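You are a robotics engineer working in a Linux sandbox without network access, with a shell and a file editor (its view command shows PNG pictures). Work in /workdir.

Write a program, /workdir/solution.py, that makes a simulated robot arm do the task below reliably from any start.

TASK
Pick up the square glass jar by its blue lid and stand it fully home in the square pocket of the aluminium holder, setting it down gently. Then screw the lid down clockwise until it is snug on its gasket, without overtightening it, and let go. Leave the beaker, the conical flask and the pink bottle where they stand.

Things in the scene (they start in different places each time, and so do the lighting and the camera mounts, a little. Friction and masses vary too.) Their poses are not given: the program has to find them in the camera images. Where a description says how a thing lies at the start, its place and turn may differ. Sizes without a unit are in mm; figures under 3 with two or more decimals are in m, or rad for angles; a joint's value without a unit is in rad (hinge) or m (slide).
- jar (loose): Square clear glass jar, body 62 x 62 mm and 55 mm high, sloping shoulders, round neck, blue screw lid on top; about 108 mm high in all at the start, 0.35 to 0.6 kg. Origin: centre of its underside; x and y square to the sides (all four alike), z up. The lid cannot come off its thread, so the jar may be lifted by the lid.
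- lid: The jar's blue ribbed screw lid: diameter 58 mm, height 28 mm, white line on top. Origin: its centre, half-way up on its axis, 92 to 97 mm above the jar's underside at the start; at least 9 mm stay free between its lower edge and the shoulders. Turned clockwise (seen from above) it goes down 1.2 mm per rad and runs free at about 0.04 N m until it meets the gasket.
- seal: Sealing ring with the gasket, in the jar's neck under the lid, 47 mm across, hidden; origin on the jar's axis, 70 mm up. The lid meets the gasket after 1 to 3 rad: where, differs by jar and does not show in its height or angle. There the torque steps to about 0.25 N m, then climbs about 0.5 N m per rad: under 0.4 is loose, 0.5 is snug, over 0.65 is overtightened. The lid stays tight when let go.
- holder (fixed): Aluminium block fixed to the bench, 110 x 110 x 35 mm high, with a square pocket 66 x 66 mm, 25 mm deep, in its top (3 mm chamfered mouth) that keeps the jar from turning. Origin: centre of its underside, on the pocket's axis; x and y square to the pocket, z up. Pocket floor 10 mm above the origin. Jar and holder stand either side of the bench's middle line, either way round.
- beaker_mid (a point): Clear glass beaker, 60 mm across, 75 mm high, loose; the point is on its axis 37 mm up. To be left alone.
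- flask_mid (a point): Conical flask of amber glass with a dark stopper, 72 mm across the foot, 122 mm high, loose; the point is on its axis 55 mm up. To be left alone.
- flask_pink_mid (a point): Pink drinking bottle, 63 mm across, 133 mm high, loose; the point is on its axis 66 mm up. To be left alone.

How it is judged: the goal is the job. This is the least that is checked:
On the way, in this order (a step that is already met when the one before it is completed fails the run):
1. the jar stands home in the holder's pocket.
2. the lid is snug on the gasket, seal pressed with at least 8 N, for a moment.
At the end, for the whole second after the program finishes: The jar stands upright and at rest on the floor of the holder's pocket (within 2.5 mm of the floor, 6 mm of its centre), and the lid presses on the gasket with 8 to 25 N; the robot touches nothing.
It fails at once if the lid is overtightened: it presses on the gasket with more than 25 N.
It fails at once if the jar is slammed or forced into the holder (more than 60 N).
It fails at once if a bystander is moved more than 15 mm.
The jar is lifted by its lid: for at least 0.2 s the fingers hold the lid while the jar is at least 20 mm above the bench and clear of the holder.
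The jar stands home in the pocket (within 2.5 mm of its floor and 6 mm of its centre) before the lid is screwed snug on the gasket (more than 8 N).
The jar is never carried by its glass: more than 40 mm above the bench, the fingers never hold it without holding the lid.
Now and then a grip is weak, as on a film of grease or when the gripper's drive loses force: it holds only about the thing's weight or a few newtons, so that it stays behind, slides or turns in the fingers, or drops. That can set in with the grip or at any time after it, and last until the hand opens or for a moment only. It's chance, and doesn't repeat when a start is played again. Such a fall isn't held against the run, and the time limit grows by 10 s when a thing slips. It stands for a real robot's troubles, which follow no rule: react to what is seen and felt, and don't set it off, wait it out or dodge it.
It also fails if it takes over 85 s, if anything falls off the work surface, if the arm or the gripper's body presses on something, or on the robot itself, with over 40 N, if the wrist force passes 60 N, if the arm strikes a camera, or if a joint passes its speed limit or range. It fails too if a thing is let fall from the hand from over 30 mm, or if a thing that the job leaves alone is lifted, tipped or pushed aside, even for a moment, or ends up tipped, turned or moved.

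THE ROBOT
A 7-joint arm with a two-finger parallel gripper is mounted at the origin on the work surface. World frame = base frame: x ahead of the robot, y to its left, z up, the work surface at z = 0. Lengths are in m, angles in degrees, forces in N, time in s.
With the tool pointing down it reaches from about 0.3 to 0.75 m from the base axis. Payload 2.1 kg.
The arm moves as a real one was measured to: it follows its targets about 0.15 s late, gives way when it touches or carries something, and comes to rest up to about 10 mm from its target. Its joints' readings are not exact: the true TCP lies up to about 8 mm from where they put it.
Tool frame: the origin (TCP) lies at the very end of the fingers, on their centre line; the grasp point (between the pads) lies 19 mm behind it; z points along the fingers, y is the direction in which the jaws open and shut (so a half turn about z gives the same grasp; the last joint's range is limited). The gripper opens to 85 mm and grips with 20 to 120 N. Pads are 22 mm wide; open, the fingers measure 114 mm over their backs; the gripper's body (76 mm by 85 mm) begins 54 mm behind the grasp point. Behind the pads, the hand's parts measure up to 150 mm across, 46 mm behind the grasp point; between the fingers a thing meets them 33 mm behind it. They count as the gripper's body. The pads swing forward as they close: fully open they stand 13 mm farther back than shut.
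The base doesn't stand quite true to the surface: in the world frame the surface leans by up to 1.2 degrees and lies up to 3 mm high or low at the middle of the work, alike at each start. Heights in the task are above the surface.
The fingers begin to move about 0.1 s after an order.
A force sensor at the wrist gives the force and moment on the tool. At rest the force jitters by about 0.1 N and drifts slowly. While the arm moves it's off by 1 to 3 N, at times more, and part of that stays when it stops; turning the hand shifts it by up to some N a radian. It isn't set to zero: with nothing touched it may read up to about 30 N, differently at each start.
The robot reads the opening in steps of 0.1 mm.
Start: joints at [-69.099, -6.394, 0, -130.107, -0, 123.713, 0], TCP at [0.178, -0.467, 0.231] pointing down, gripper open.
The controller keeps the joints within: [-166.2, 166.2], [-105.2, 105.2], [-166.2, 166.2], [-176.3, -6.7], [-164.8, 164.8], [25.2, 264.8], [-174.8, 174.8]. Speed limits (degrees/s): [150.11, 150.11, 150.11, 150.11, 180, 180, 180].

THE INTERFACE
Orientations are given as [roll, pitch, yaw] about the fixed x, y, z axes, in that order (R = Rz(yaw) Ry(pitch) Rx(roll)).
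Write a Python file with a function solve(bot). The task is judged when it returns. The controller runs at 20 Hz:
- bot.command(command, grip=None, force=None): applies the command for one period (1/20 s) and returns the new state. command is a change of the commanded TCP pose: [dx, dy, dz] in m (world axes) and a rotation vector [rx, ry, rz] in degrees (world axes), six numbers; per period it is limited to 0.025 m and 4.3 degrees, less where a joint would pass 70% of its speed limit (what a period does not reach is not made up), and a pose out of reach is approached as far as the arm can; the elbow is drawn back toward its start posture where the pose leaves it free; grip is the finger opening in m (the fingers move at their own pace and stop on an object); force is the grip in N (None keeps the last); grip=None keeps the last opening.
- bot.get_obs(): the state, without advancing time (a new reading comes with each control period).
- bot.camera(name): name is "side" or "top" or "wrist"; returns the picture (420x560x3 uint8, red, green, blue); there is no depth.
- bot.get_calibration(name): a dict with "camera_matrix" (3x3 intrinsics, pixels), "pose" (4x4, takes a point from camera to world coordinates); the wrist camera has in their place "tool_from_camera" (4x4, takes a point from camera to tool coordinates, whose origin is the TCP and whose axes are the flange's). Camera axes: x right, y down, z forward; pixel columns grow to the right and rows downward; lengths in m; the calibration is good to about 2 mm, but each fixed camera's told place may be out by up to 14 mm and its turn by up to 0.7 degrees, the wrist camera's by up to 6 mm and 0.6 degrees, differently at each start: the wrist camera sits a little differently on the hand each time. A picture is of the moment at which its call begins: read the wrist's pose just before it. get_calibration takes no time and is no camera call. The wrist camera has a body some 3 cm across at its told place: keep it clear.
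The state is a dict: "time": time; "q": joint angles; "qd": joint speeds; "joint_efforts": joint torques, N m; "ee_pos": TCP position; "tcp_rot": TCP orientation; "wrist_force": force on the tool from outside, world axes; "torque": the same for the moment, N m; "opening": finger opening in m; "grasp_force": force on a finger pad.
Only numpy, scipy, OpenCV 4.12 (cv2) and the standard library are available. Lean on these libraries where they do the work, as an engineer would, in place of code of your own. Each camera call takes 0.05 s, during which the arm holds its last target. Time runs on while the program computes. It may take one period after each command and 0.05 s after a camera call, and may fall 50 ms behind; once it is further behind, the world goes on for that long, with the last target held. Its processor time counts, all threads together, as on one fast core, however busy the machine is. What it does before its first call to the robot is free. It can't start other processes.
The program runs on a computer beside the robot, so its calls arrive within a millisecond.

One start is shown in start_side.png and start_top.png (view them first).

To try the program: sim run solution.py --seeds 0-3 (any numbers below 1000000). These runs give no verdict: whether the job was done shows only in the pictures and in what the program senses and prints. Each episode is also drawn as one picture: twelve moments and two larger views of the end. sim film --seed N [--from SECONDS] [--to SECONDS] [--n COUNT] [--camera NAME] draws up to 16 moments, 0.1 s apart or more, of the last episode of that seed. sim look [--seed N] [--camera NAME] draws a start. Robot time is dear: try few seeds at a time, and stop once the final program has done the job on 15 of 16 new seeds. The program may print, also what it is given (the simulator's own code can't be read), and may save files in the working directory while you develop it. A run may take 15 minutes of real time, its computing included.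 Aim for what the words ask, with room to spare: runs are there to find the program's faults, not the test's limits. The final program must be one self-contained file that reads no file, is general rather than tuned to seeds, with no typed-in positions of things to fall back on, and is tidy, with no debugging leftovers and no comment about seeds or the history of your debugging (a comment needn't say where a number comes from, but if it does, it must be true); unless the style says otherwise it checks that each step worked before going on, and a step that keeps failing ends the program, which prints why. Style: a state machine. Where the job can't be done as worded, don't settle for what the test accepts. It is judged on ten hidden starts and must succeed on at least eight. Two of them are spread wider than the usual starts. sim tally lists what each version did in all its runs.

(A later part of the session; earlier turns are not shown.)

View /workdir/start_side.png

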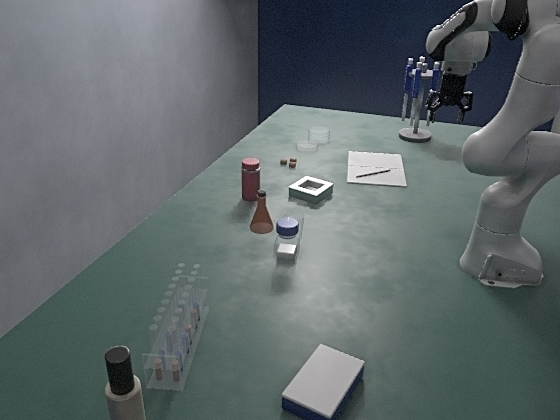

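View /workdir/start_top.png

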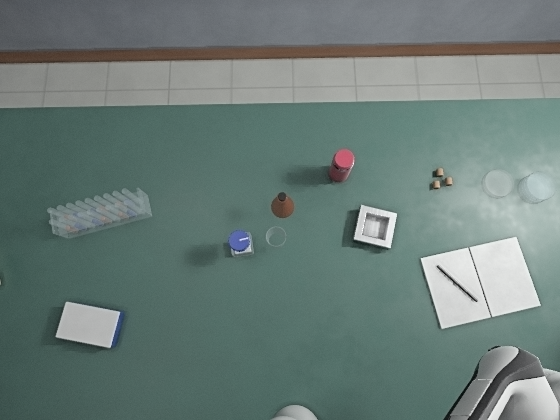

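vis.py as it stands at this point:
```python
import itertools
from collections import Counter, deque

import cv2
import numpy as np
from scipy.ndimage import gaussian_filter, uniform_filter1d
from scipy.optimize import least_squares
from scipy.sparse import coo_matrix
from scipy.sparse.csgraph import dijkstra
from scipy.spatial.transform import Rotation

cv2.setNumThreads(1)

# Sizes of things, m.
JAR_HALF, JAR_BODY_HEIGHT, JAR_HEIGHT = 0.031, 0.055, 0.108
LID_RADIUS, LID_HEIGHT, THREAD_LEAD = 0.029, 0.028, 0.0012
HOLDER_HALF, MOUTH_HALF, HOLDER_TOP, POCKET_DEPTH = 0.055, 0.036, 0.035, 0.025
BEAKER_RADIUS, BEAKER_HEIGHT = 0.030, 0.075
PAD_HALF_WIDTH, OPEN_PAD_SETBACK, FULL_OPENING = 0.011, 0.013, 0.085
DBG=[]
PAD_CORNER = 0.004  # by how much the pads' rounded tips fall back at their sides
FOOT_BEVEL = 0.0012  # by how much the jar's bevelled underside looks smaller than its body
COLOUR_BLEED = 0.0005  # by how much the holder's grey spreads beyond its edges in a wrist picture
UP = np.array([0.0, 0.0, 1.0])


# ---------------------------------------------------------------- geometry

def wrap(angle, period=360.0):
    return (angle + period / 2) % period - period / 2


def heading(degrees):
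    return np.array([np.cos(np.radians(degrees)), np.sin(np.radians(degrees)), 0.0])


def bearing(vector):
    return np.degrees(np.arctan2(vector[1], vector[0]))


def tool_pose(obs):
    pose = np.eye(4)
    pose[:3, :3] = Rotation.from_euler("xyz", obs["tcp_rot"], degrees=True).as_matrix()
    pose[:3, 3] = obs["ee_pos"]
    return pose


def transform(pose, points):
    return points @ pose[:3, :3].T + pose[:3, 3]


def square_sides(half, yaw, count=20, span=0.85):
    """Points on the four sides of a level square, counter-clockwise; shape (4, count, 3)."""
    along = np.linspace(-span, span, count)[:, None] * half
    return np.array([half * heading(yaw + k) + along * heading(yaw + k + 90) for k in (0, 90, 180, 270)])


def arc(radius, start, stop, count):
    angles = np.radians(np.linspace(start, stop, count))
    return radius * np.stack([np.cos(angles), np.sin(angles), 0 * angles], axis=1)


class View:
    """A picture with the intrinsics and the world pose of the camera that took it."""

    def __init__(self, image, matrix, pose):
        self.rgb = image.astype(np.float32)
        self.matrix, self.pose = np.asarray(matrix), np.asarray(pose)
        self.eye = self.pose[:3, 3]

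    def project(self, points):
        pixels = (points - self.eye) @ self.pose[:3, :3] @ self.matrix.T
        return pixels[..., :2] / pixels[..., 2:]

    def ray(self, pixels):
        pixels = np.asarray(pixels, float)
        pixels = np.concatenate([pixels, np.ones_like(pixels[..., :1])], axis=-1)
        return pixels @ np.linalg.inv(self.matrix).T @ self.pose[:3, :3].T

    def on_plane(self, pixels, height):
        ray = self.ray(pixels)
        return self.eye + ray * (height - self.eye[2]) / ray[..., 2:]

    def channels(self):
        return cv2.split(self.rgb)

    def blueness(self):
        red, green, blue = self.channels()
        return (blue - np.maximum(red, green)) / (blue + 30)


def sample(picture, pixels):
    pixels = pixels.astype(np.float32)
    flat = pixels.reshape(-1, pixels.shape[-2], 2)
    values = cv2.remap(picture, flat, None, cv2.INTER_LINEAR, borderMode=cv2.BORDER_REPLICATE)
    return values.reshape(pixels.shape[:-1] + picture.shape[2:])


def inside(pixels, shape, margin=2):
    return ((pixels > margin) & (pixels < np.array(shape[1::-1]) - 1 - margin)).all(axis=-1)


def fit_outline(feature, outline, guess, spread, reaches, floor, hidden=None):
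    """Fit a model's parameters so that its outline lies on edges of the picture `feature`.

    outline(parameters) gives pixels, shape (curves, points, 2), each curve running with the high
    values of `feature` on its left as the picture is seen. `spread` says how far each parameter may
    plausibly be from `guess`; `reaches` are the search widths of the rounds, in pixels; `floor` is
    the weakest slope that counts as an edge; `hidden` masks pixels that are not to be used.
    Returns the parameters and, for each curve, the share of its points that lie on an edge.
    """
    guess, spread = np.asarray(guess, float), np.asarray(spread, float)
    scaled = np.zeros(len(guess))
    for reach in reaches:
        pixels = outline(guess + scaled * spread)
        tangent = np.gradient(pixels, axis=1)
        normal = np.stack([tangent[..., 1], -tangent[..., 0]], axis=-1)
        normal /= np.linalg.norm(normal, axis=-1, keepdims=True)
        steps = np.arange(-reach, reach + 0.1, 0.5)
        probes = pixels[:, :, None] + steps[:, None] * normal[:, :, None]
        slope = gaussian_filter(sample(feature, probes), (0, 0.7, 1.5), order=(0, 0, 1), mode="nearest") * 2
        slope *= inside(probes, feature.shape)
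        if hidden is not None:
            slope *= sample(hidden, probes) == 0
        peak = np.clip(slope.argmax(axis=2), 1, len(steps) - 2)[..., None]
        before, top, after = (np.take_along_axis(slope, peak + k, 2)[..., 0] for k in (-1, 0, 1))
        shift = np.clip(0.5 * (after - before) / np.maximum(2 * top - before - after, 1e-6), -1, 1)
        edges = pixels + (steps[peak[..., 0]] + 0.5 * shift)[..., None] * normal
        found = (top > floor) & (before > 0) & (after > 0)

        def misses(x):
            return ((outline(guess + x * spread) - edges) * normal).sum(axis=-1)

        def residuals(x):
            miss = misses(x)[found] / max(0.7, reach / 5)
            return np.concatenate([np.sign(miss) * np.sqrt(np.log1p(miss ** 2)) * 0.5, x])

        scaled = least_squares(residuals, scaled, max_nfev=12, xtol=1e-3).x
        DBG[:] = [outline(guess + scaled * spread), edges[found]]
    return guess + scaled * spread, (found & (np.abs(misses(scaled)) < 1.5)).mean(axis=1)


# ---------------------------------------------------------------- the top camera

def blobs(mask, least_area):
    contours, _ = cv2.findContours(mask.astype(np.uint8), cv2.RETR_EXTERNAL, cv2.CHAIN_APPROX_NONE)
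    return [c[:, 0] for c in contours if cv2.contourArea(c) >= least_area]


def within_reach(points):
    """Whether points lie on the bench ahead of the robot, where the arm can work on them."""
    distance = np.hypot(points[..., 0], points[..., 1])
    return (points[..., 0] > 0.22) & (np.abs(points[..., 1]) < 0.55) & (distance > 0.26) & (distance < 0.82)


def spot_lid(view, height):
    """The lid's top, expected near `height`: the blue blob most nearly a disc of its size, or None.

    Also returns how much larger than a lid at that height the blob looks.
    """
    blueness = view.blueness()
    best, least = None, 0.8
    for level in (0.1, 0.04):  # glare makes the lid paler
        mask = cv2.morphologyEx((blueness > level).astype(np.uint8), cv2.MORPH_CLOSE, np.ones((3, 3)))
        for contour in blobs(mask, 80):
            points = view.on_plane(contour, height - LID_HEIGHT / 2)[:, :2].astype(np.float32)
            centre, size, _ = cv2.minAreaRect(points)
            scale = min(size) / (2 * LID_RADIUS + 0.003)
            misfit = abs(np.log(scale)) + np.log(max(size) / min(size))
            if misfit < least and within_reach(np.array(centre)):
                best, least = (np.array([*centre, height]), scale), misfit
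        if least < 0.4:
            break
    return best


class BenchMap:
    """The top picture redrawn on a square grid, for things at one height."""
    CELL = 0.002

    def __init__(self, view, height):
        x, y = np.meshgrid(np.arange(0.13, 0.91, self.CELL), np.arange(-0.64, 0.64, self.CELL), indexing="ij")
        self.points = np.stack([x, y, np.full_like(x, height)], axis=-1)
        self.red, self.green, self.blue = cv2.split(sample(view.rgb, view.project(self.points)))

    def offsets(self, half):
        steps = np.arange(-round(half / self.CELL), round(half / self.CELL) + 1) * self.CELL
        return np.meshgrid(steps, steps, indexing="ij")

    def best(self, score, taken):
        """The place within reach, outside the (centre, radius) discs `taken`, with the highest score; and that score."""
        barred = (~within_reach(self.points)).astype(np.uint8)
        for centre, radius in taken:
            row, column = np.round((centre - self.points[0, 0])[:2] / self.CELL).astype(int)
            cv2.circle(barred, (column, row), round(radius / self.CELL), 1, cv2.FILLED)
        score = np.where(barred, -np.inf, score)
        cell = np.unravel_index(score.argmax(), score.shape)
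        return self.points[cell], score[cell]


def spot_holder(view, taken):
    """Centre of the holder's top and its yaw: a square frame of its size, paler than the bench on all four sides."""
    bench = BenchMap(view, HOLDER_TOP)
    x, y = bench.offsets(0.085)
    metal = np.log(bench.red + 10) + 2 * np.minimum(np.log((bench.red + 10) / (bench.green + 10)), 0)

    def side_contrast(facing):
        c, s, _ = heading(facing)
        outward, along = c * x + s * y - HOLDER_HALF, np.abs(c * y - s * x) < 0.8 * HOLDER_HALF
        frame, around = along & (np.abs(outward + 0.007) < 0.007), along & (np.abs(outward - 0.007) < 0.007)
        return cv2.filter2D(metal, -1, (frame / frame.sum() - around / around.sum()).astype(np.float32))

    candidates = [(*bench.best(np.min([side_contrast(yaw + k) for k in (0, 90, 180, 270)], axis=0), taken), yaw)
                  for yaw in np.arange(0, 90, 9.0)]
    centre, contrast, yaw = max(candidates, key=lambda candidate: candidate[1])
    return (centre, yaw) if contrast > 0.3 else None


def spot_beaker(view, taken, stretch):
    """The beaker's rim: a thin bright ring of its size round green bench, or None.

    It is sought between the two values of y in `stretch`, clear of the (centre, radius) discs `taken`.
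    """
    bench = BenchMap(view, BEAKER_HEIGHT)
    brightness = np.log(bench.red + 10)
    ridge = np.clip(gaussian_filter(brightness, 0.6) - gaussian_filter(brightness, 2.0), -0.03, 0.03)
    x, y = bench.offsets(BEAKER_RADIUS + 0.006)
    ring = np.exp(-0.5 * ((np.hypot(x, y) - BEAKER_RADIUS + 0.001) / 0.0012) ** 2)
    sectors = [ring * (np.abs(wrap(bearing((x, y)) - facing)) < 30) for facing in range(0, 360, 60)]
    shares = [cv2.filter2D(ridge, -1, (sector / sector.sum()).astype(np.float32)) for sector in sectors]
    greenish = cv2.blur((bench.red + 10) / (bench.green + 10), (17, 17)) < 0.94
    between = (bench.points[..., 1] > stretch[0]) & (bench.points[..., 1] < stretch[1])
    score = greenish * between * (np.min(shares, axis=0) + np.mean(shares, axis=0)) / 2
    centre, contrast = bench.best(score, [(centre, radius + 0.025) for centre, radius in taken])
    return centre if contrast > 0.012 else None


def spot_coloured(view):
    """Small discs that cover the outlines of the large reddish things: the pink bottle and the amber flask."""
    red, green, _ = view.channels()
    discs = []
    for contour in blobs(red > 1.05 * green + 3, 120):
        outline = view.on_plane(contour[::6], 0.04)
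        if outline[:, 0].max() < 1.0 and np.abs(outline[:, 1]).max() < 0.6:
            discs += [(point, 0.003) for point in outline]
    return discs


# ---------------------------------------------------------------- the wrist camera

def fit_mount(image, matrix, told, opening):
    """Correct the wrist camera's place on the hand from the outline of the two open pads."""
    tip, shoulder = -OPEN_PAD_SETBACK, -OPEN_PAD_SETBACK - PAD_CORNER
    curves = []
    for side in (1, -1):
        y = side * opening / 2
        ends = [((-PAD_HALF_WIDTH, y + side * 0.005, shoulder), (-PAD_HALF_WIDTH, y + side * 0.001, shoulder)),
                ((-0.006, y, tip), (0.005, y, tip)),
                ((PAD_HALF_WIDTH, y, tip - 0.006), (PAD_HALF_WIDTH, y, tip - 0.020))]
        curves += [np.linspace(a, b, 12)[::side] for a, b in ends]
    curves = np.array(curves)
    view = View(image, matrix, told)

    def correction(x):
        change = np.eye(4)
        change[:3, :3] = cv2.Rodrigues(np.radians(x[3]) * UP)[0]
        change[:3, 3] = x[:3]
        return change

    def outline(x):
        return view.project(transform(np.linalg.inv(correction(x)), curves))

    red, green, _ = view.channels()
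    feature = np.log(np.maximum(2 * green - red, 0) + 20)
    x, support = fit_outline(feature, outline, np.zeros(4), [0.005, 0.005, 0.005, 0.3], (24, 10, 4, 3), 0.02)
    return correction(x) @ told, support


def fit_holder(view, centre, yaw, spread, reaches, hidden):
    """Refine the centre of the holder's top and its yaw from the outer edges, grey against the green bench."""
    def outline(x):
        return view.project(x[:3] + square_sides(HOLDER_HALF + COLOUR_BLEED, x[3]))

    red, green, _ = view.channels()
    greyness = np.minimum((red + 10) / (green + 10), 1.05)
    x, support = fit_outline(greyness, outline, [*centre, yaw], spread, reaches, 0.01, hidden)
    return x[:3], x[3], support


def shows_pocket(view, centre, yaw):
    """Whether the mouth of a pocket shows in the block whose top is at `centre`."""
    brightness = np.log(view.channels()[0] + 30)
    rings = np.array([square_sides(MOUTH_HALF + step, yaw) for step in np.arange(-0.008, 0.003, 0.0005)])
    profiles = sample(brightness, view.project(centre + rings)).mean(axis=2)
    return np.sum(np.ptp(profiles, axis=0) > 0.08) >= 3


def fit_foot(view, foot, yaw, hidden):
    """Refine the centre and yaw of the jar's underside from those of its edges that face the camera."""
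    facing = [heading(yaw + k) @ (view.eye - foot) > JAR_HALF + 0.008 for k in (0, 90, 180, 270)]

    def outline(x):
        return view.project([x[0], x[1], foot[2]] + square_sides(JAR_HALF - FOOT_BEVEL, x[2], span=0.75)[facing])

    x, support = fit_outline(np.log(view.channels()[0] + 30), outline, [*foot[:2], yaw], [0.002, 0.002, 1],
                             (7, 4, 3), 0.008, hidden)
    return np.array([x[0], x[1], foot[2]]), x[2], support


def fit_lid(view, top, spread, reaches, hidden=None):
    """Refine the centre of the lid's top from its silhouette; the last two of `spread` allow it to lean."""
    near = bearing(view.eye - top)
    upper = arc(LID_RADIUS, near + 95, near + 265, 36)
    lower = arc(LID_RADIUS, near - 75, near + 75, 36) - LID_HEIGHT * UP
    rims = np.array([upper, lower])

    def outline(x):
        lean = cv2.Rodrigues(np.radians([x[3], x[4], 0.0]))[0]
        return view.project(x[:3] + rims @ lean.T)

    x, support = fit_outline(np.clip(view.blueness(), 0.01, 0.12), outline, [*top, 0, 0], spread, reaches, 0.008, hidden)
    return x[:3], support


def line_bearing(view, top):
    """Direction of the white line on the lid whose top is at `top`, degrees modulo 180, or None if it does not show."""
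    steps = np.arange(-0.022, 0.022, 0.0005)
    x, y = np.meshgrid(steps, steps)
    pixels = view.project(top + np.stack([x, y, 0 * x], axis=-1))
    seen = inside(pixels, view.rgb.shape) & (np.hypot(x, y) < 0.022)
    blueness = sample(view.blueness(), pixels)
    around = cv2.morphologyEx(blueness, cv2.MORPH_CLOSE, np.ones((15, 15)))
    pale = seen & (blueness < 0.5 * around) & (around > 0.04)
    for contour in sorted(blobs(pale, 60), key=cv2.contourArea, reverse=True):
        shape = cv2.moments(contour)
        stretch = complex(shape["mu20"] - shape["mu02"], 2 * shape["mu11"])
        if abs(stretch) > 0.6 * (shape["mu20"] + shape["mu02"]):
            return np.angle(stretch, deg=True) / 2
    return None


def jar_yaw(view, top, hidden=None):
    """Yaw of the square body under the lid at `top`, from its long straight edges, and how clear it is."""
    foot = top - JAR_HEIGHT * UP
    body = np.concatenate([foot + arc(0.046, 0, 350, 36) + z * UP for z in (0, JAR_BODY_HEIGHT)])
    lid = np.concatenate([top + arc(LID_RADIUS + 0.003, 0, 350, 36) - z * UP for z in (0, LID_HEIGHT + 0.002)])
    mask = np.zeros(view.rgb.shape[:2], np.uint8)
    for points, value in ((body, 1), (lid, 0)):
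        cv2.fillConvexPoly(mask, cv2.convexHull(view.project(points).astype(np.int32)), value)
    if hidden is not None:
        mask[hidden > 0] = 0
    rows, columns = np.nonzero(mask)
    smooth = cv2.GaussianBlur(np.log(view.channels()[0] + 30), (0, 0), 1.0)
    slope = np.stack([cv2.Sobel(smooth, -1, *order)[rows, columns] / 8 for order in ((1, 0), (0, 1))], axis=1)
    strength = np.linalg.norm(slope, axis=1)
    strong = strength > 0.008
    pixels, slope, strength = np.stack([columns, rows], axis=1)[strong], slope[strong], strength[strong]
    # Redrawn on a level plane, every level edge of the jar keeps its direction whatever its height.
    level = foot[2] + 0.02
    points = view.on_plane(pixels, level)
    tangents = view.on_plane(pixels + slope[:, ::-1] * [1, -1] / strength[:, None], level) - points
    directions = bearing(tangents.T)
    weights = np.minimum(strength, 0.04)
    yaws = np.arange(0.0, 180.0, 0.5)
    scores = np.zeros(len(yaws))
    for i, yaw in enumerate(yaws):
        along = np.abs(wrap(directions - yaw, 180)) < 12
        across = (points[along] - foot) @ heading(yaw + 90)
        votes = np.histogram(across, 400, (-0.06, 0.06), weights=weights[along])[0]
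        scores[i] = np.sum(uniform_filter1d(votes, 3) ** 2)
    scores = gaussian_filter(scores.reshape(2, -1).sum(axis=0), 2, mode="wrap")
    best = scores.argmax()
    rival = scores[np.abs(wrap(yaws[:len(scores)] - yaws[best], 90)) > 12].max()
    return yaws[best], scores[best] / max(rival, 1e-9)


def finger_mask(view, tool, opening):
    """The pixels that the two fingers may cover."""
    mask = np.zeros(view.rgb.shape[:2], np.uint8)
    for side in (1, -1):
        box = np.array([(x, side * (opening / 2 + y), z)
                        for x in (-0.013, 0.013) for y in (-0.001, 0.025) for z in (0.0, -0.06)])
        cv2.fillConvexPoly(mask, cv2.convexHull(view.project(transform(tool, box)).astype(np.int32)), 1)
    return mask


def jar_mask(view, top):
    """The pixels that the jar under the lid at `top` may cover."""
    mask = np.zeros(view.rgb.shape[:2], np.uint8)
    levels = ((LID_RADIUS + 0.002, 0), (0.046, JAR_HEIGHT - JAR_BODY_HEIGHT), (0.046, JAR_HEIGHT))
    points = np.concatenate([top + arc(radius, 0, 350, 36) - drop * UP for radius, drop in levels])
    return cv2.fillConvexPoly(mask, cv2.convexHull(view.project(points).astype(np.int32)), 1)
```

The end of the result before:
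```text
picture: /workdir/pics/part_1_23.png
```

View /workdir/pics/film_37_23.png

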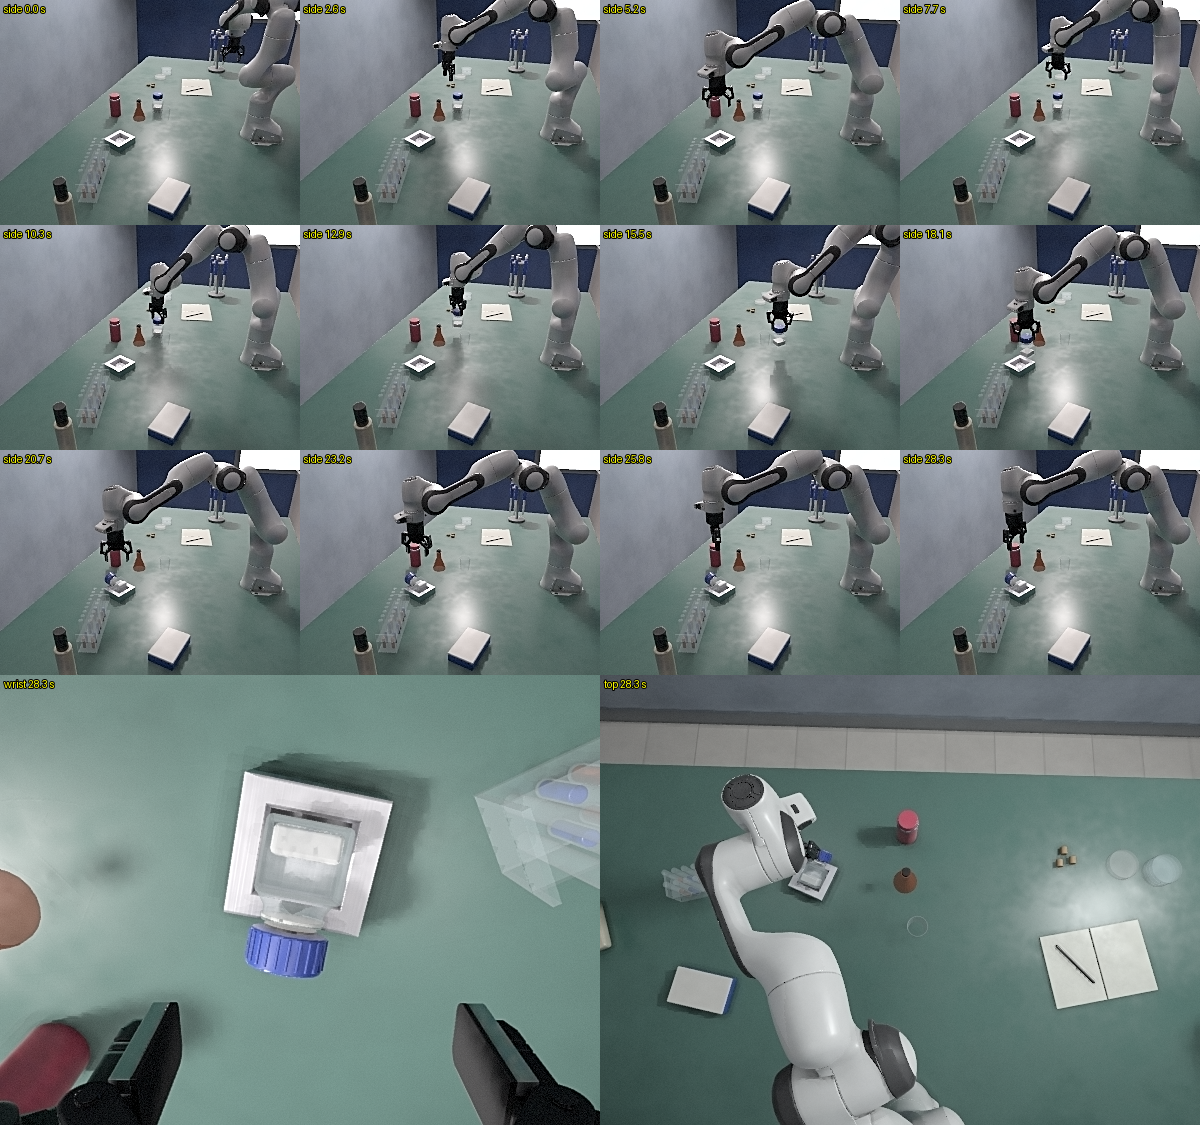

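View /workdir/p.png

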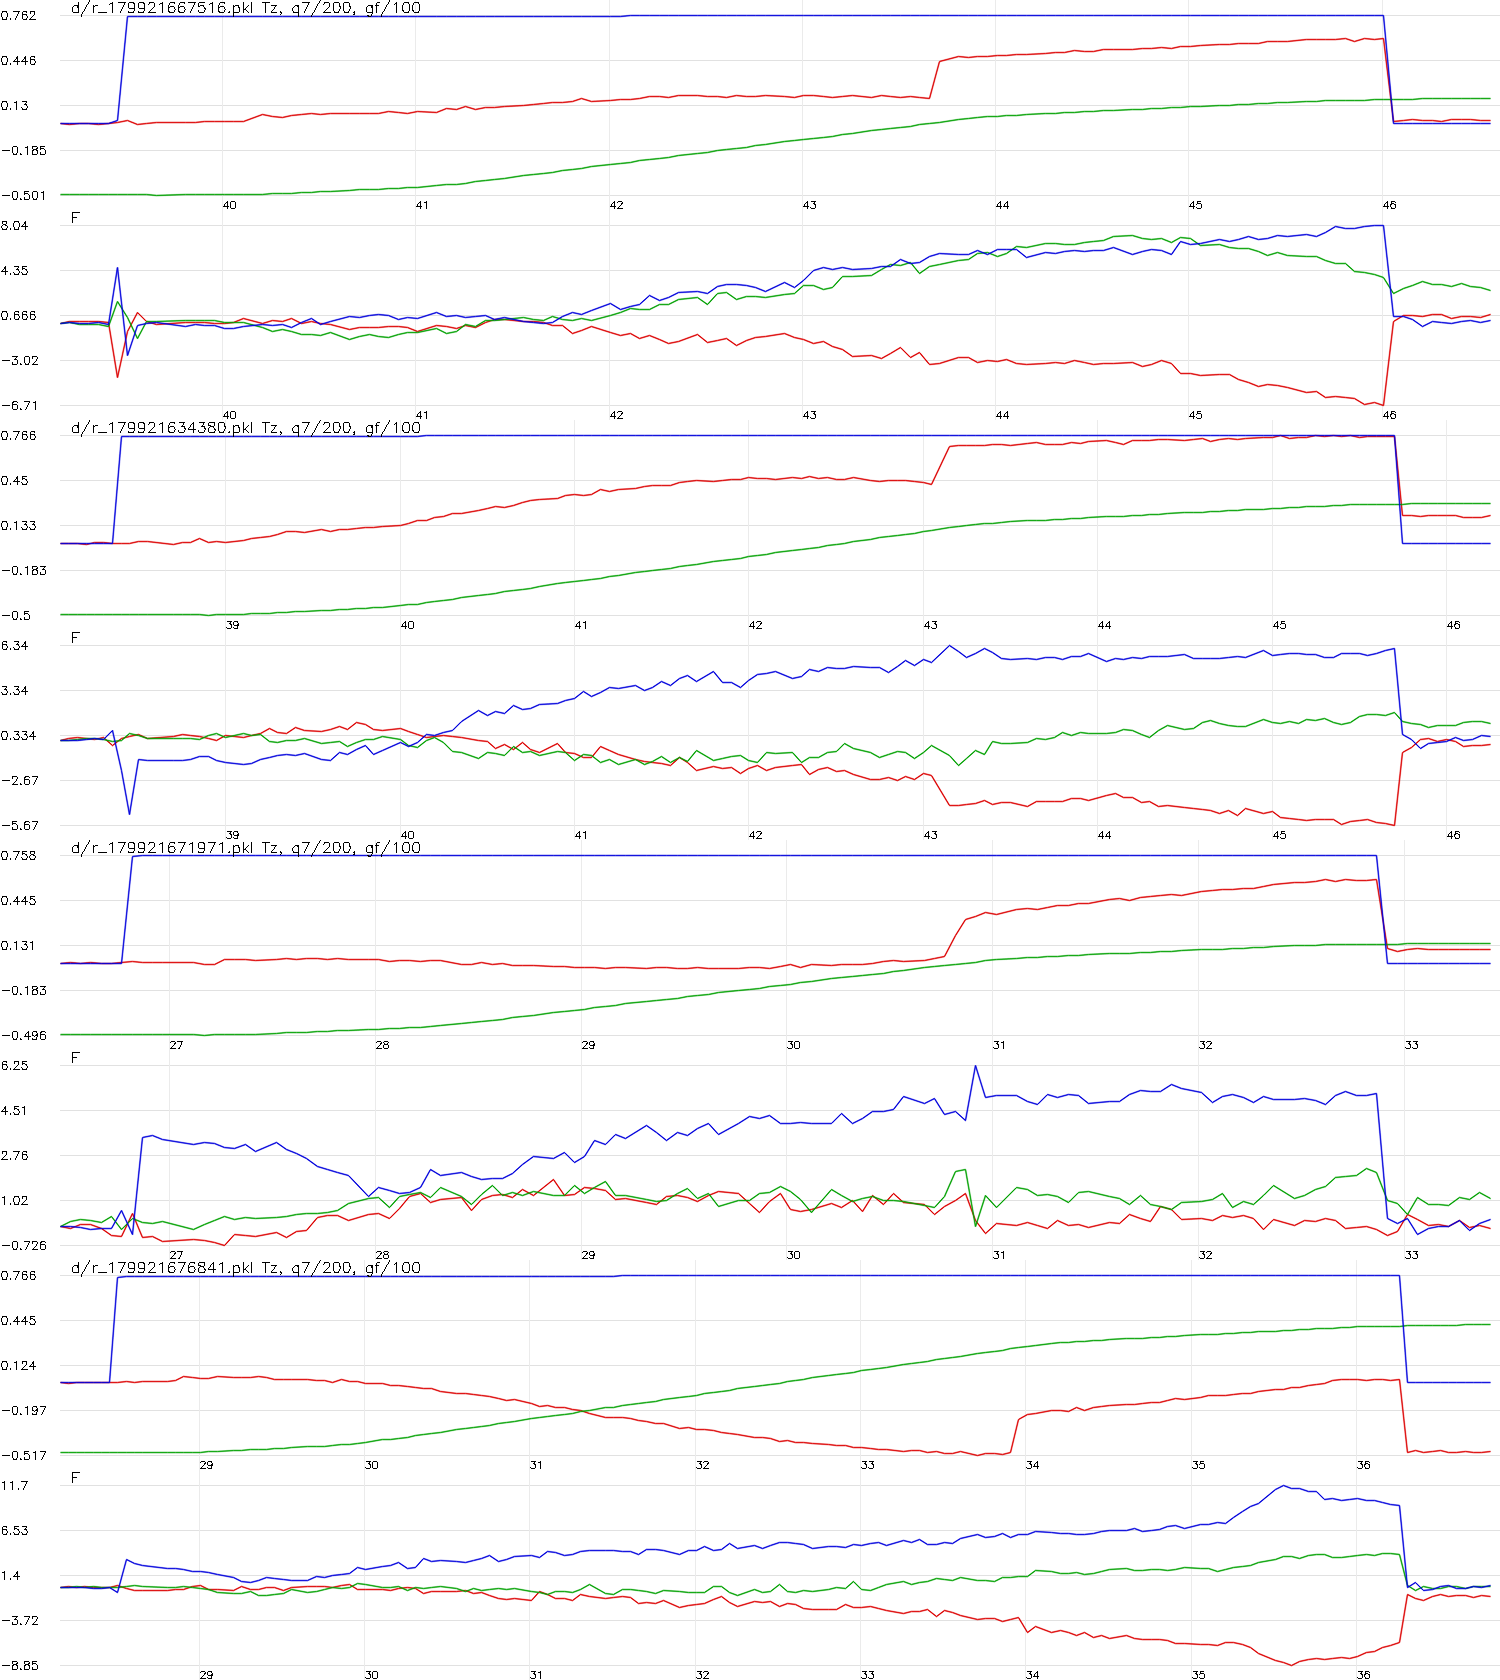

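```bash
cd /workdir; python3 - <<'E'
s=open('vis.py').read()+open('ctl.py').read()
s='\n'.join(l for l in s.split('\n') if 'DBG' not in l)
s='''"""Stand a square glass jar in its holder's pocket, carrying it by the lid, and screw the lid snug.

The top camera finds things roughly; the wrist camera, calibrated on the fingers, measures them from
close by; the wrist's force sensor guards the setting down and feels the gasket. `Job` is the state machine.
Lengths are in m, angles in degrees, forces in N, torques in N m.
"""
'''+s.replace("import itertools\n","")
open('solution.py','w').write(s)
E
cat solution.py; awk 'length>120{print FILENAME": "NR" "length}' solution.py
```

```text
"""Stand a square glass jar in its holder's pocket, carrying it by the lid, and screw the lid snug.

The top camera finds things roughly; the wrist camera, calibrated on the fingers, measures them from
close by; the wrist's force sensor guards the setting down and feels the gasket. `Job` is the state machine.
Lengths are in m, angles in degrees, forces in N, torques in N m.
"""
from collections import Counter, deque

import cv2
import numpy as np
from scipy.ndimage import gaussian_filter, uniform_filter1d
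from scipy.optimize import least_squares
from scipy.sparse import coo_matrix
from scipy.sparse.csgraph import dijkstra
from scipy.spatial.transform import Rotation

cv2.setNumThreads(1)

# Sizes of things, m.
JAR_HALF, JAR_BODY_HEIGHT, JAR_HEIGHT = 0.031, 0.055, 0.108
LID_RADIUS, LID_HEIGHT, THREAD_LEAD = 0.029, 0.028, 0.0012
HOLDER_HALF, MOUTH_HALF, HOLDER_TOP, POCKET_DEPTH = 0.055, 0.036, 0.035, 0.025
BEAKER_RADIUS, BEAKER_HEIGHT = 0.030, 0.075
PAD_HALF_WIDTH, OPEN_PAD_SETBACK, FULL_OPENING = 0.011, 0.013, 0.085
PAD_CORNER = 0.004  # by how much the pads' rounded tips fall back at their sides
FOOT_BEVEL = 0.0012  # by how much the jar's bevelled underside looks smaller than its body
COLOUR_BLEED = 0.0005  # by how much the holder's grey spreads beyond its edges in a wrist picture
UP = np.array([0.0, 0.0, 1.0])


# ---------------------------------------------------------------- geometry

def wrap(angle, period=360.0):
    return (angle + period / 2) % period - period / 2


def heading(degrees):
    return np.array([np.cos(np.radians(degrees)), np.sin(np.radians(degrees)), 0.0])


def bearing(vector):
    return np.degrees(np.arctan2(vector[1], vector[0]))


def tool_pose(obs):
    pose = np.eye(4)
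    pose[:3, :3] = Rotation.from_euler("xyz", obs["tcp_rot"], degrees=True).as_matrix()
    pose[:3, 3] = obs["ee_pos"]
    return pose


def transform(pose, points):
    return points @ pose[:3, :3].T + pose[:3, 3]


def square_sides(half, yaw, count=20, span=0.85):
    """Points on the four sides of a level square, counter-clockwise; shape (4, count, 3)."""
    along = np.linspace(-span, span, count)[:, None] * half
    return np.array([half * heading(yaw + k) + along * heading(yaw + k + 90) for k in (0, 90, 180, 270)])


def arc(radius, start, stop, count):
    angles = np.radians(np.linspace(start, stop, count))
    return radius * np.stack([np.cos(angles), np.sin(angles), 0 * angles], axis=1)


class View:
    """A picture with the intrinsics and the world pose of the camera that took it."""

    def __init__(self, image, matrix, pose):
        self.rgb = image.astype(np.float32)
        self.matrix, self.pose = np.asarray(matrix), np.asarray(pose)
        self.eye = self.pose[:3, 3]

    def project(self, points):
        pixels = (points - self.eye) @ self.pose[:3, :3] @ self.matrix.T
        return pixels[..., :2] / pixels[..., 2:]

    def ray(self, pixels):
        pixels = np.asarray(pixels, float)
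        pixels = np.concatenate([pixels, np.ones_like(pixels[..., :1])], axis=-1)
        return pixels @ np.linalg.inv(self.matrix).T @ self.pose[:3, :3].T

    def on_plane(self, pixels, height):
        ray = self.ray(pixels)
        return self.eye + ray * (height - self.eye[2]) / ray[..., 2:]

    def channels(self):
        return cv2.split(self.rgb)

    def blueness(self):
        red, green, blue = self.channels()
        return (blue - np.maximum(red, green)) / (blue + 30)


def sample(picture, pixels):
    pixels = pixels.astype(np.float32)
    flat = pixels.reshape(-1, pixels.shape[-2], 2)
    values = cv2.remap(picture, flat, None, cv2.INTER_LINEAR, borderMode=cv2.BORDER_REPLICATE)
    return values.reshape(pixels.shape[:-1] + picture.shape[2:])


def inside(pixels, shape, margin=2):
    return ((pixels > margin) & (pixels < np.array(shape[1::-1]) - 1 - margin)).all(axis=-1)


def fit_outline(feature, outline, guess, spread, reaches, floor, hidden=None):
    """Fit a model's parameters so that its outline lies on edges of the picture `feature`.

    outline(parameters) gives pixels, shape (curves, points, 2), each curve running with the high
    values of `feature` on its left as the picture is seen. `spread` says how far each parameter may
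    plausibly be from `guess`; `reaches` are the search widths of the rounds, in pixels; `floor` is
    the weakest slope that counts as an edge; `hidden` masks pixels that are not to be used.
    Returns the parameters and, for each curve, the share of its points that lie on an edge.
    """
    guess, spread = np.asarray(guess, float), np.asarray(spread, float)
    scaled = np.zeros(len(guess))
    for reach in reaches:
        pixels = outline(guess + scaled * spread)
        tangent = np.gradient(pixels, axis=1)
        normal = np.stack([tangent[..., 1], -tangent[..., 0]], axis=-1)
        normal /= np.linalg.norm(normal, axis=-1, keepdims=True)
        steps = np.arange(-reach, reach + 0.1, 0.5)
        probes = pixels[:, :, None] + steps[:, None] * normal[:, :, None]
        slope = gaussian_filter(sample(feature, probes), (0, 0.7, 1.5), order=(0, 0, 1), mode="nearest") * 2
        slope *= inside(probes, feature.shape)
        if hidden is not None:
            slope *= sample(hidden, probes) == 0
        peak = np.clip(slope.argmax(axis=2), 1, len(steps) - 2)[..., None]
        before, top, after = (np.take_along_axis(slope, peak + k, 2)[..., 0] for k in (-1, 0, 1))
        shift = np.clip(0.5 * (after - before) / np.maximum(2 * top - before - after, 1e-6), -1, 1)
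        edges = pixels + (steps[peak[..., 0]] + 0.5 * shift)[..., None] * normal
        found = (top > floor) & (before > 0) & (after > 0)

        def misses(x):
            return ((outline(guess + x * spread) - edges) * normal).sum(axis=-1)

        def residuals(x):
            miss = misses(x)[found] / max(0.7, reach / 5)
            return np.concatenate([np.sign(miss) * np.sqrt(np.log1p(miss ** 2)) * 0.5, x])

        scaled = least_squares(residuals, scaled, max_nfev=12, xtol=1e-3).x
    return guess + scaled * spread, (found & (np.abs(misses(scaled)) < 1.5)).mean(axis=1)


# ---------------------------------------------------------------- the top camera

def blobs(mask, least_area):
    contours, _ = cv2.findContours(mask.astype(np.uint8), cv2.RETR_EXTERNAL, cv2.CHAIN_APPROX_NONE)
    return [c[:, 0] for c in contours if cv2.contourArea(c) >= least_area]


def within_reach(points):
    """Whether points lie on the bench ahead of the robot, where the arm can work on them."""
    distance = np.hypot(points[..., 0], points[..., 1])
    return (points[..., 0] > 0.22) & (np.abs(points[..., 1]) < 0.55) & (distance > 0.26) & (distance < 0.82)


def spot_lid(view, height):
    """The lid's top, expected near `height`: the blue blob most nearly a disc of its size, or None.

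    Also returns how much larger than a lid at that height the blob looks.
    """
    blueness = view.blueness()
    best, least = None, 0.8
    for level in (0.1, 0.04):  # glare makes the lid paler
        mask = cv2.morphologyEx((blueness > level).astype(np.uint8), cv2.MORPH_CLOSE, np.ones((3, 3)))
        for contour in blobs(mask, 80):
            points = view.on_plane(contour, height - LID_HEIGHT / 2)[:, :2].astype(np.float32)
            centre, size, _ = cv2.minAreaRect(points)
            scale = min(size) / (2 * LID_RADIUS + 0.003)
            misfit = abs(np.log(scale)) + np.log(max(size) / min(size))
            if misfit < least and within_reach(np.array(centre)):
                best, least = (np.array([*centre, height]), scale), misfit
        if least < 0.4:
            break
    return best


class BenchMap:
    """The top picture redrawn on a square grid, for things at one height."""
    CELL = 0.002

    def __init__(self, view, height):
        x, y = np.meshgrid(np.arange(0.13, 0.91, self.CELL), np.arange(-0.64, 0.64, self.CELL), indexing="ij")
        self.points = np.stack([x, y, np.full_like(x, height)], axis=-1)
        self.red, self.green, self.blue = cv2.split(sample(view.rgb, view.project(self.points)))

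    def offsets(self, half):
        steps = np.arange(-round(half / self.CELL), round(half / self.CELL) + 1) * self.CELL
        return np.meshgrid(steps, steps, indexing="ij")

    def best(self, score, taken):
        """The place within reach, outside the (centre, radius) discs `taken`, with the highest score; and that score."""
        barred = (~within_reach(self.points)).astype(np.uint8)
        for centre, radius in taken:
            row, column = np.round((centre - self.points[0, 0])[:2] / self.CELL).astype(int)
            cv2.circle(barred, (column, row), round(radius / self.CELL), 1, cv2.FILLED)
        score = np.where(barred, -np.inf, score)
        cell = np.unravel_index(score.argmax(), score.shape)
        return self.points[cell], score[cell]


def spot_holder(view, taken):
    """Centre of the holder's top and its yaw: a square frame of its size, paler than the bench on all four sides."""
    bench = BenchMap(view, HOLDER_TOP)
    x, y = bench.offsets(0.085)
    metal = np.log(bench.red + 10) + 2 * np.minimum(np.log((bench.red + 10) / (bench.green + 10)), 0)

    def side_contrast(facing):
        c, s, _ = heading(facing)
        outward, along = c * x + s * y - HOLDER_HALF, np.abs(c * y - s * x) < 0.8 * HOLDER_HALF
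        frame, around = along & (np.abs(outward + 0.007) < 0.007), along & (np.abs(outward - 0.007) < 0.007)
        return cv2.filter2D(metal, -1, (frame / frame.sum() - around / around.sum()).astype(np.float32))

    candidates = [(*bench.best(np.min([side_contrast(yaw + k) for k in (0, 90, 180, 270)], axis=0), taken), yaw)
                  for yaw in np.arange(0, 90, 9.0)]
    centre, contrast, yaw = max(candidates, key=lambda candidate: candidate[1])
    return (centre, yaw) if contrast > 0.3 else None


def spot_beaker(view, taken, stretch):
    """The beaker's rim: a thin bright ring of its size round green bench, or None.

    It is sought between the two values of y in `stretch`, clear of the (centre, radius) discs `taken`.
    """
    bench = BenchMap(view, BEAKER_HEIGHT)
    brightness = np.log(bench.red + 10)
    ridge = np.clip(gaussian_filter(brightness, 0.6) - gaussian_filter(brightness, 2.0), -0.03, 0.03)
    x, y = bench.offsets(BEAKER_RADIUS + 0.006)
    ring = np.exp(-0.5 * ((np.hypot(x, y) - BEAKER_RADIUS + 0.001) / 0.0012) ** 2)
    sectors = [ring * (np.abs(wrap(bearing((x, y)) - facing)) < 30) for facing in range(0, 360, 60)]
    shares = [cv2.filter2D(ridge, -1, (sector / sector.sum()).astype(np.float32)) for sector in sectors]
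    greenish = cv2.blur((bench.red + 10) / (bench.green + 10), (17, 17)) < 0.94
    between = (bench.points[..., 1] > stretch[0]) & (bench.points[..., 1] < stretch[1])
    score = greenish * between * (np.min(shares, axis=0) + np.mean(shares, axis=0)) / 2
    centre, contrast = bench.best(score, [(centre, radius + 0.025) for centre, radius in taken])
    return centre if contrast > 0.012 else None


def spot_coloured(view):
    """Small discs that cover the outlines of the large reddish things: the pink bottle and the amber flask."""
    red, green, _ = view.channels()
    discs = []
    for contour in blobs(red > 1.05 * green + 3, 120):
        outline = view.on_plane(contour[::6], 0.04)
        if outline[:, 0].max() < 1.0 and np.abs(outline[:, 1]).max() < 0.6:
            discs += [(point, 0.003) for point in outline]
    return discs


# ---------------------------------------------------------------- the wrist camera

def fit_mount(image, matrix, told, opening):
    """Correct the wrist camera's place on the hand from the outline of the two open pads."""
    tip, shoulder = -OPEN_PAD_SETBACK, -OPEN_PAD_SETBACK - PAD_CORNER
    curves = []
    for side in (1, -1):
        y = side * opening / 2
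        ends = [((-PAD_HALF_WIDTH, y + side * 0.005, shoulder), (-PAD_HALF_WIDTH, y + side * 0.001, shoulder)),
                ((-0.006, y, tip), (0.005, y, tip)),
                ((PAD_HALF_WIDTH, y, tip - 0.006), (PAD_HALF_WIDTH, y, tip - 0.020))]
        curves += [np.linspace(a, b, 12)[::side] for a, b in ends]
    curves = np.array(curves)
    view = View(image, matrix, told)

    def correction(x):
        change = np.eye(4)
        change[:3, :3] = cv2.Rodrigues(np.radians(x[3]) * UP)[0]
        change[:3, 3] = x[:3]
        return change

    def outline(x):
        return view.project(transform(np.linalg.inv(correction(x)), curves))

    red, green, _ = view.channels()
    feature = np.log(np.maximum(2 * green - red, 0) + 20)
    x, support = fit_outline(feature, outline, np.zeros(4), [0.005, 0.005, 0.005, 0.3], (24, 10, 4, 3), 0.02)
    return correction(x) @ told, support


def fit_holder(view, centre, yaw, spread, reaches, hidden):
    """Refine the centre of the holder's top and its yaw from the outer edges, grey against the green bench."""
    def outline(x):
        return view.project(x[:3] + square_sides(HOLDER_HALF + COLOUR_BLEED, x[3]))

    red, green, _ = view.channels()
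    greyness = np.minimum((red + 10) / (green + 10), 1.05)
    x, support = fit_outline(greyness, outline, [*centre, yaw], spread, reaches, 0.01, hidden)
    return x[:3], x[3], support


def shows_pocket(view, centre, yaw):
    """Whether the mouth of a pocket shows in the block whose top is at `centre`."""
    brightness = np.log(view.channels()[0] + 30)
    rings = np.array([square_sides(MOUTH_HALF + step, yaw) for step in np.arange(-0.008, 0.003, 0.0005)])
    profiles = sample(brightness, view.project(centre + rings)).mean(axis=2)
    return np.sum(np.ptp(profiles, axis=0) > 0.08) >= 3


def fit_foot(view, foot, yaw, hidden):
    """Refine the centre and yaw of the jar's underside from those of its edges that face the camera."""
    facing = [heading(yaw + k) @ (view.eye - foot) > JAR_HALF + 0.008 for k in (0, 90, 180, 270)]

    def outline(x):
        return view.project([x[0], x[1], foot[2]] + square_sides(JAR_HALF - FOOT_BEVEL, x[2], span=0.75)[facing])

    x, support = fit_outline(np.log(view.channels()[0] + 30), outline, [*foot[:2], yaw], [0.002, 0.002, 1],
                             (7, 4, 3), 0.008, hidden)
    return np.array([x[0], x[1], foot[2]]), x[2], support


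def fit_lid(view, top, spread, reaches, hidden=None):
    """Refine the centre of the lid's top from its silhouette; the last two of `spread` allow it to lean."""
    near = bearing(view.eye - top)
    upper = arc(LID_RADIUS, near + 95, near + 265, 36)
    lower = arc(LID_RADIUS, near - 75, near + 75, 36) - LID_HEIGHT * UP
    rims = np.array([upper, lower])

    def outline(x):
        lean = cv2.Rodrigues(np.radians([x[3], x[4], 0.0]))[0]
        return view.project(x[:3] + rims @ lean.T)

    x, support = fit_outline(np.clip(view.blueness(), 0.01, 0.12), outline, [*top, 0, 0], spread, reaches, 0.008, hidden)
    return x[:3], support


def line_bearing(view, top):
    """Direction of the white line on the lid whose top is at `top`, degrees modulo 180, or None if it does not show."""
< truncated lines 330-770 >
...est > 0.024 else 0.012) * np.clip(1.2 - load[2] / 8, 0, 1)
            if mouth is not None and height > mouth and load[2] < 2:
                astray = np.linalg.norm((self.foot() - place)[:2]) + JAR_HALF * np.radians(abs(arm.error(arm.goal())[5]))
                allowed = 0.0022 + 0.3 * max(height - mouth - 0.008, 0)
                pace *= np.clip((allowed - astray) / 0.0015, 0.15, 1)
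            arm.trimmed[2] = load[2] < 3
            arm.position[2] -= pace * arm.PERIOD
            arm.step()
        arm.hold_here()
        return None

    def line_in_hand(self):
        angle = line_bearing(self.look(), transform(self.arm.pose, self.lid_in_hand))
        return None if angle is None else angle - bearing(self.arm.pose[:3, 0])

    def turn_lid(self):
        """Turn the gripped lid clockwise to snug, stopping early if the fingers slip or the last joint runs out.

        The torque sensor's zero can drift with the hand's turn almost as fast as the gasket's torque climbs,
        so it is trusted over a few degrees only: to find the step at the gasket and its height.
        From there on the torque is reckoned from the angle turned.
        """
        arm = self.arm
        first_line = self.line_in_hand()
        readings = deque([self.unloaded[5]] * 2, 2)
        lately = deque([(0.0, self.unloaded[5])])  # (angle, reading) over the last few degrees
        turned, speed, first_height = 0.0, 0.0, arm.obs["ee_pos"][2]
        torque = step_angle = step_base = None
        arm.trimmed[2:] = 0
        for count in range(1, 400):
            speed = min(speed + 5, 40 if torque is None and turned > 8 else 14)
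            force = arm.wrench[:3] - self.unloaded[:3]
            arm.yaw -= speed * arm.PERIOD
            arm.position[:2] += np.clip(deadband(force[:2], 5.0) * 0.00005, -0.0003, 0.0003)
            arm.position[2] += np.clip((force[2] - 5) * 0.00004, -0.0003, 0.0005)
            arm.position[2] -= THREAD_LEAD * np.radians(speed * arm.PERIOD)
            before = bearing(arm.pose[:3, 0])
            if count % 8 == 0:
                line = self.line_in_hand()
                if None not in (line, first_line) and abs(wrap(line - first_line, 180)) > 8:
                    self.say("  the fingers slip round the lid")
                    return
            arm.step()
            advance = wrap(before - bearing(arm.pose[:3, 0]))
            turned += advance
            readings.append(arm.wrench[5])
            reading = np.mean(readings)
            if torque is None:
                while len(lately) > 1 and lately[0][0] < turned - 10:
                    lately.popleft()
                step_base = min(value for _, value in lately)
                lately.append((turned, reading))
                if reading - step_base > 0.13:
                    torque, step_angle = GASKET_TORQUE, turned
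            else:
                torque += TORQUE_PER_DEGREE * advance
                if turned - step_angle < 5:
                    torque = max(torque, reading - step_base)
                if torque > SNUG_TORQUE:
                    return
            sunk = first_height - arm.obs["ee_pos"][2] - THREAD_LEAD * np.radians(turned)
            if self.grip_failing() or sunk > 0.006 or arm.obs["q"][6] > 160:
                return

    # ---- states

    def survey(self):
        """Find everything roughly in the top picture."""
        if self.overview is None:
            calibration = self.bot.get_calibration("top")
            image = np.mean([self.bot.camera("top") for _ in range(2)], axis=0)
            self.overview = View(image, calibration["camera_matrix"], calibration["pose"])
        view = self.overview
        lid, holder = spot_lid(view, JAR_HEIGHT), spot_holder(view, self.decoys)
        if lid is None or holder is None:
            self.overview = None
            return self.retry(self.survey, "the top camera does not show both the lid and the holder")
        self.lid, (self.holder, self.holder_yaw) = lid[0], holder
        self.bystanders = spot_coloured(view)
        stretch = np.sort([self.lid[1], self.holder[1]]) + [-0.1, 0.1]
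        beaker = spot_beaker(view, [(self.lid, JAR_HALF), (self.holder, HOLDER_HALF)] + self.bystanders, stretch)
        self.beaker_seen = beaker is not None
        if self.beaker_seen:
            self.bystanders.append((beaker, BEAKER_RADIUS))
        return self.calibrate

    def calibrate(self):
        """Go to the holder, and on the way find the wrist camera's true place from the fingers."""
        arm = self.arm
        yaw = bearing(self.holder) + 90
        images = [self.bot.camera("wrist")]
        arm.swing(np.array([*self.holder[:2], HOVER]), yaw)
        images.append(self.bot.camera("wrist"))
        arm.settle(0.002)
        images.append(self.bot.camera("wrist"))
        mount, support = fit_mount(np.mean(images, axis=0), self.matrix, self.told_mount, arm.obs["opening"])
        if support.mean() < 0.6:
            return self.retry(self.calibrate, "the fingers do not show clearly in the wrist picture")
        self.mount = mount
        return self.measure_holder

    def measure_holder(self):
        """Measure the holder from close by, and correct the top camera's findings by the difference."""
        view = self.look()
        centre, yaw, support = fit_holder(view, self.holder, self.holder_yaw, [0.02, 0.02, 0.01, 5],
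                                          (50, 20, 6, 3), self.fingers(view))
        if support.mean() < 0.6 or not shows_pocket(view, centre, yaw) or abs(centre[2] - HOLDER_TOP) > 0.025:
            unclear = "the holder does not show where it was expected"
            if self.failures[unclear] % 2:
                self.decoys.append((self.holder, HOLDER_HALF))
                return self.retry(self.survey, unclear, tries=6)
            self.arm.follow([self.arm.position], self.arm.yaw - 40)
            self.arm.settle(0.002)
            return self.retry(self.measure_holder, unclear, tries=6)
        shift = (centre - self.holder) * [1, 1, 0]
        self.holder, self.holder_yaw = centre, yaw
        self.lid = self.lid + shift
        self.bystanders = [(place + shift, radius) for place, radius in self.bystanders]
        return self.find_jar

    def find_jar(self):
        """Look for the lid from above the place where it was last known."""
        arm = self.arm
        unseen = "the lid is not to be seen upright"
        height = HOVER + 0.02 * self.failures[unseen]
        if arm.position[2] < height - 0.005:
            self.rise(height)
        arm.swing(np.array([*self.lid[:2], height]), bearing(self.lid) + 100 - 45 * self.failures[unseen])
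        arm.settle(0.004)
        view = self.look()
        if not self.find_lid(view):
            return self.retry(self.find_jar, unseen)
        if self.in_pocket():
            return self.grip_to_screw
        # Gripped cornerwise, the jar shows the wrist camera two edges of its foot.
        middle = bearing(self.lid) + 90
        body_yaw = jar_yaw(view, self.lid, self.fingers(view))[0]
        cornerwise = middle + wrap(body_yaw + 45 - middle, 90)
        self.pick_yaw = self.grip_yaw(self.lid, [cornerwise, cornerwise - 90])
        self.jar_to_hand = body_yaw - self.pick_yaw
        return self.pick

    def pick(self):
        """Grip the lid, lift the jar to carrying height and see that it came along."""
        arm = self.arm
        if not (self.straddle_lid(self.pick_yaw) and self.close_on_lid()):
            self.arm.set_fingers(FULL_OPENING)
            return self.retry(self.find_jar, "the fingers did not get hold of the lid")
        self.perched = np.linalg.norm((self.lid - self.holder)[:2]) < 0.1
        lift = max(self.holder[2] + CARRY_GAP - self.foot()[2], 0) + 0.015 * self.perched
        self.lift(lift)
        if self.slid(self.look()):
            return self.slipped()
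        return self.carry

    def carry(self):
        """Carry the jar to a spot beside the holder: low and round the bystanders, or else over them."""
        arm = self.arm
        spot = staging_spot(self.holder, arm.position, self.bystanders)
        route = plan_route(arm.position, spot, self.bystanders + [(self.holder, 0.02)])
        gaps = jar_gap(route, self.bystanders)
        low = self.holder[2] + CARRY_GAP + self.foot_in_hand[2] + 0.015 * self.perched
        needed = np.minimum(0.03, gaps[0] - 0.004 + 0.2 * np.linalg.norm(route - route[0], axis=1))
        if self.beaker_seen and (gaps > needed).all():
            arrived = self.convey(np.c_[route, np.full(len(route), low)], self.squared_yaw(), 0.18)
        else:
            high = low + 0.11
            arrived = (self.convey([[*arm.position[:2], high]])
                       and self.convey(np.c_[route, np.full(len(route), high)], self.squared_yaw(), 0.18, over_bench=False)
                       and self.convey([[*spot[:2], low]]))
        if not arrived:
            return self.slipped() if self.slid(self.look()) else self.retry(self.carry, "the carrying was interrupted")
        return self.put_down if self.perched else self.measure_jar

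    def measure_jar(self):
        """Measure how the square body is turned in the hand."""
        arm = self.arm
        arm.mean_wrench(5)
        view = self.look()
        if self.slid(view):
            return self.slipped()
        lid = transform(arm.pose, self.lid_in_hand)
        hidden = self.fingers(view)
        yaw, clarity = jar_yaw(view, lid, hidden)
        if clarity < 1.5:
            self.convey([arm.position], arm.yaw - 35)
            return self.retry(self.measure_jar, "the jar's sides do not show clearly")
        foot, refined, support = fit_foot(view, self.foot(), yaw, hidden)
        if support.mean() > 0.6:
            self.foot_in_hand, yaw = transform(np.linalg.inv(arm.pose), foot), refined
        self.jar_to_hand = yaw - bearing(arm.pose[:3, 0])
        return self.align

    def align(self):
        """Hold the jar square above the pocket, measuring the holder again past the jar."""
        arm = self.arm
        yaw = arm.yaw + wrap(self.holder_yaw - self.jar_to_hand - arm.yaw, 90)
        hand = Rotation.from_euler("xyz", [180, 0, yaw], degrees=True)
        arrived = self.convey([self.holder + CARRY_GAP * UP - hand.apply(self.foot_in_hand)], yaw, over_bench=False)
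        arm.mean_wrench(6)
        view = self.look()
        if self.slid(view):
            return self.slipped()
        if not arrived:
            return self.retry(self.align, "the carrying was interrupted")
        hidden = self.fingers(view) | jar_mask(view, transform(arm.pose, self.lid_in_hand))
        centre, turn, support = fit_holder(view, self.holder, self.holder_yaw, [0.003, 0.003, 0.0003, 1], (10, 4, 3), hidden)
        if min(support[::2].max(), support[1::2].max()) > 0.3:
            self.holder, self.holder_yaw = centre, turn
        arm.yaw += wrap(self.holder_yaw - self.jar_to_hand - arm.yaw, 90)
        self.entry = self.holder.copy()
        return self.insert

    def insert(self):
        """Lower the jar into the pocket until it stands on the floor, and let go so that it settles there."""
        arm = self.arm
        floor = self.holder[2] - POCKET_DEPTH
        load = self.lower(self.entry, floor - 0.012, 0.018, mouth=self.holder[2])
        if self.foot()[2] < floor + FLOOR_TOLERANCE or self.lost():
            self.lid = transform(arm.pose, self.lid_in_hand)
            arm.set_fingers(FULL_OPENING)
            return self.check_home
        if self.slid(self.look()):
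            return self.slipped()
        caught = "the jar caught on the pocket's mouth"
        if load is None or self.failures[caught] == 3:
            self.lift(self.holder[2] + CARRY_GAP - self.foot()[2])
            return self.retry(self.carry, caught, tries=7)
        contact = self.contact_point(load)
        self.entry[:2] = self.foot()[:2] - 0.0025 * contact / max(np.linalg.norm(contact), JAR_HALF)
        self.lift(0.008)
        return self.retry(self.insert, caught, tries=7)

    def put_down(self):
        """After a slip: stand the jar on whatever is under it, so that it can be picked up afresh."""
        arm = self.arm
        if not self.lost():
            over_pocket = np.linalg.norm((self.foot() - self.holder)[:2]) < 0.02
            self.lower(self.holder if over_pocket else self.foot(), self.holder[2] - HOLDER_TOP - 0.015, 0.025,
                       mouth=self.holder[2] if over_pocket else None)
        self.lid = np.array([*arm.obs["ee_pos"][:2], self.holder[2] - HOLDER_TOP + JAR_HEIGHT])
        self.arm.set_fingers(FULL_OPENING)
        return self.find_jar

    def check_home(self):
        """Step back from the released jar and see that it stands on the pocket's floor."""
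        arm = self.arm
        arm.follow([[*arm.position[:2], self.lid[2] + 0.005], self.lid + LOOK_HEIGHT * UP], bearing(self.holder) + 100, 0.08)
        arm.settle(0.003)
        if self.find_lid(self.look()) and self.in_pocket():
            return self.grip_to_screw
        return self.retry(self.find_jar, "the jar is not home in the pocket")

    def grip_to_screw(self):
        """Put the open fingers round the lid, with the last joint wound back for the turning."""
        if not self.straddle_lid(bearing(self.holder) + 100):
            return self.retry(self.find_jar, "the fingers did not get hold of the lid")
        return self.screw

    def screw(self):
        """Turn the lid until it should be snug, then let go and read how much torque it really held."""
        arm = self.arm
        if not self.close_on_lid():
            arm.set_fingers(FULL_OPENING)
            return self.retry(self.find_jar, "the fingers did not get hold of the lid")
        self.turn_lid()
        loaded = arm.mean_wrench(6)[5]
        self.lid[2] = transform(arm.pose, self.lid_in_hand)[2]
        arm.set_fingers(FULL_OPENING)
        self.unloaded = arm.mean_wrench(6)
        torque = loaded - self.unloaded[5]
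        self.say(f"  the lid held {torque:.2f} N m")
        if torque > MOST_TORQUE:
            raise GiveUp("the lid is overtightened")
        if torque > LEAST_TORQUE:
            return self.withdraw
        return self.retry(self.check_home, "the lid is not snug yet", tries=5)

    def withdraw(self):
        """Take the hand away and see that the jar has stayed home."""
        self.rise(self.lid[2] + 0.04)
        self.arm.settle(0.003)
        if not (self.find_lid(self.look()) and self.in_pocket()):
            raise GiveUp("the lid is snug, but the jar is not seen to be home in the pocket")
        return None


def solve(bot):
    try:
        Job(bot).run()
        print("Done: the jar is home and its lid is snug.")
    except GiveUp as reason:
        print(f"Stopped: {reason}")
solution.py: 194 121
solution.py: 324 121
solution.py: 491 122
solution.py: 670 121
solution.py: 772 121
solution.py: 938 123
solution.py: 976 125
solution.py: 1017 125
```

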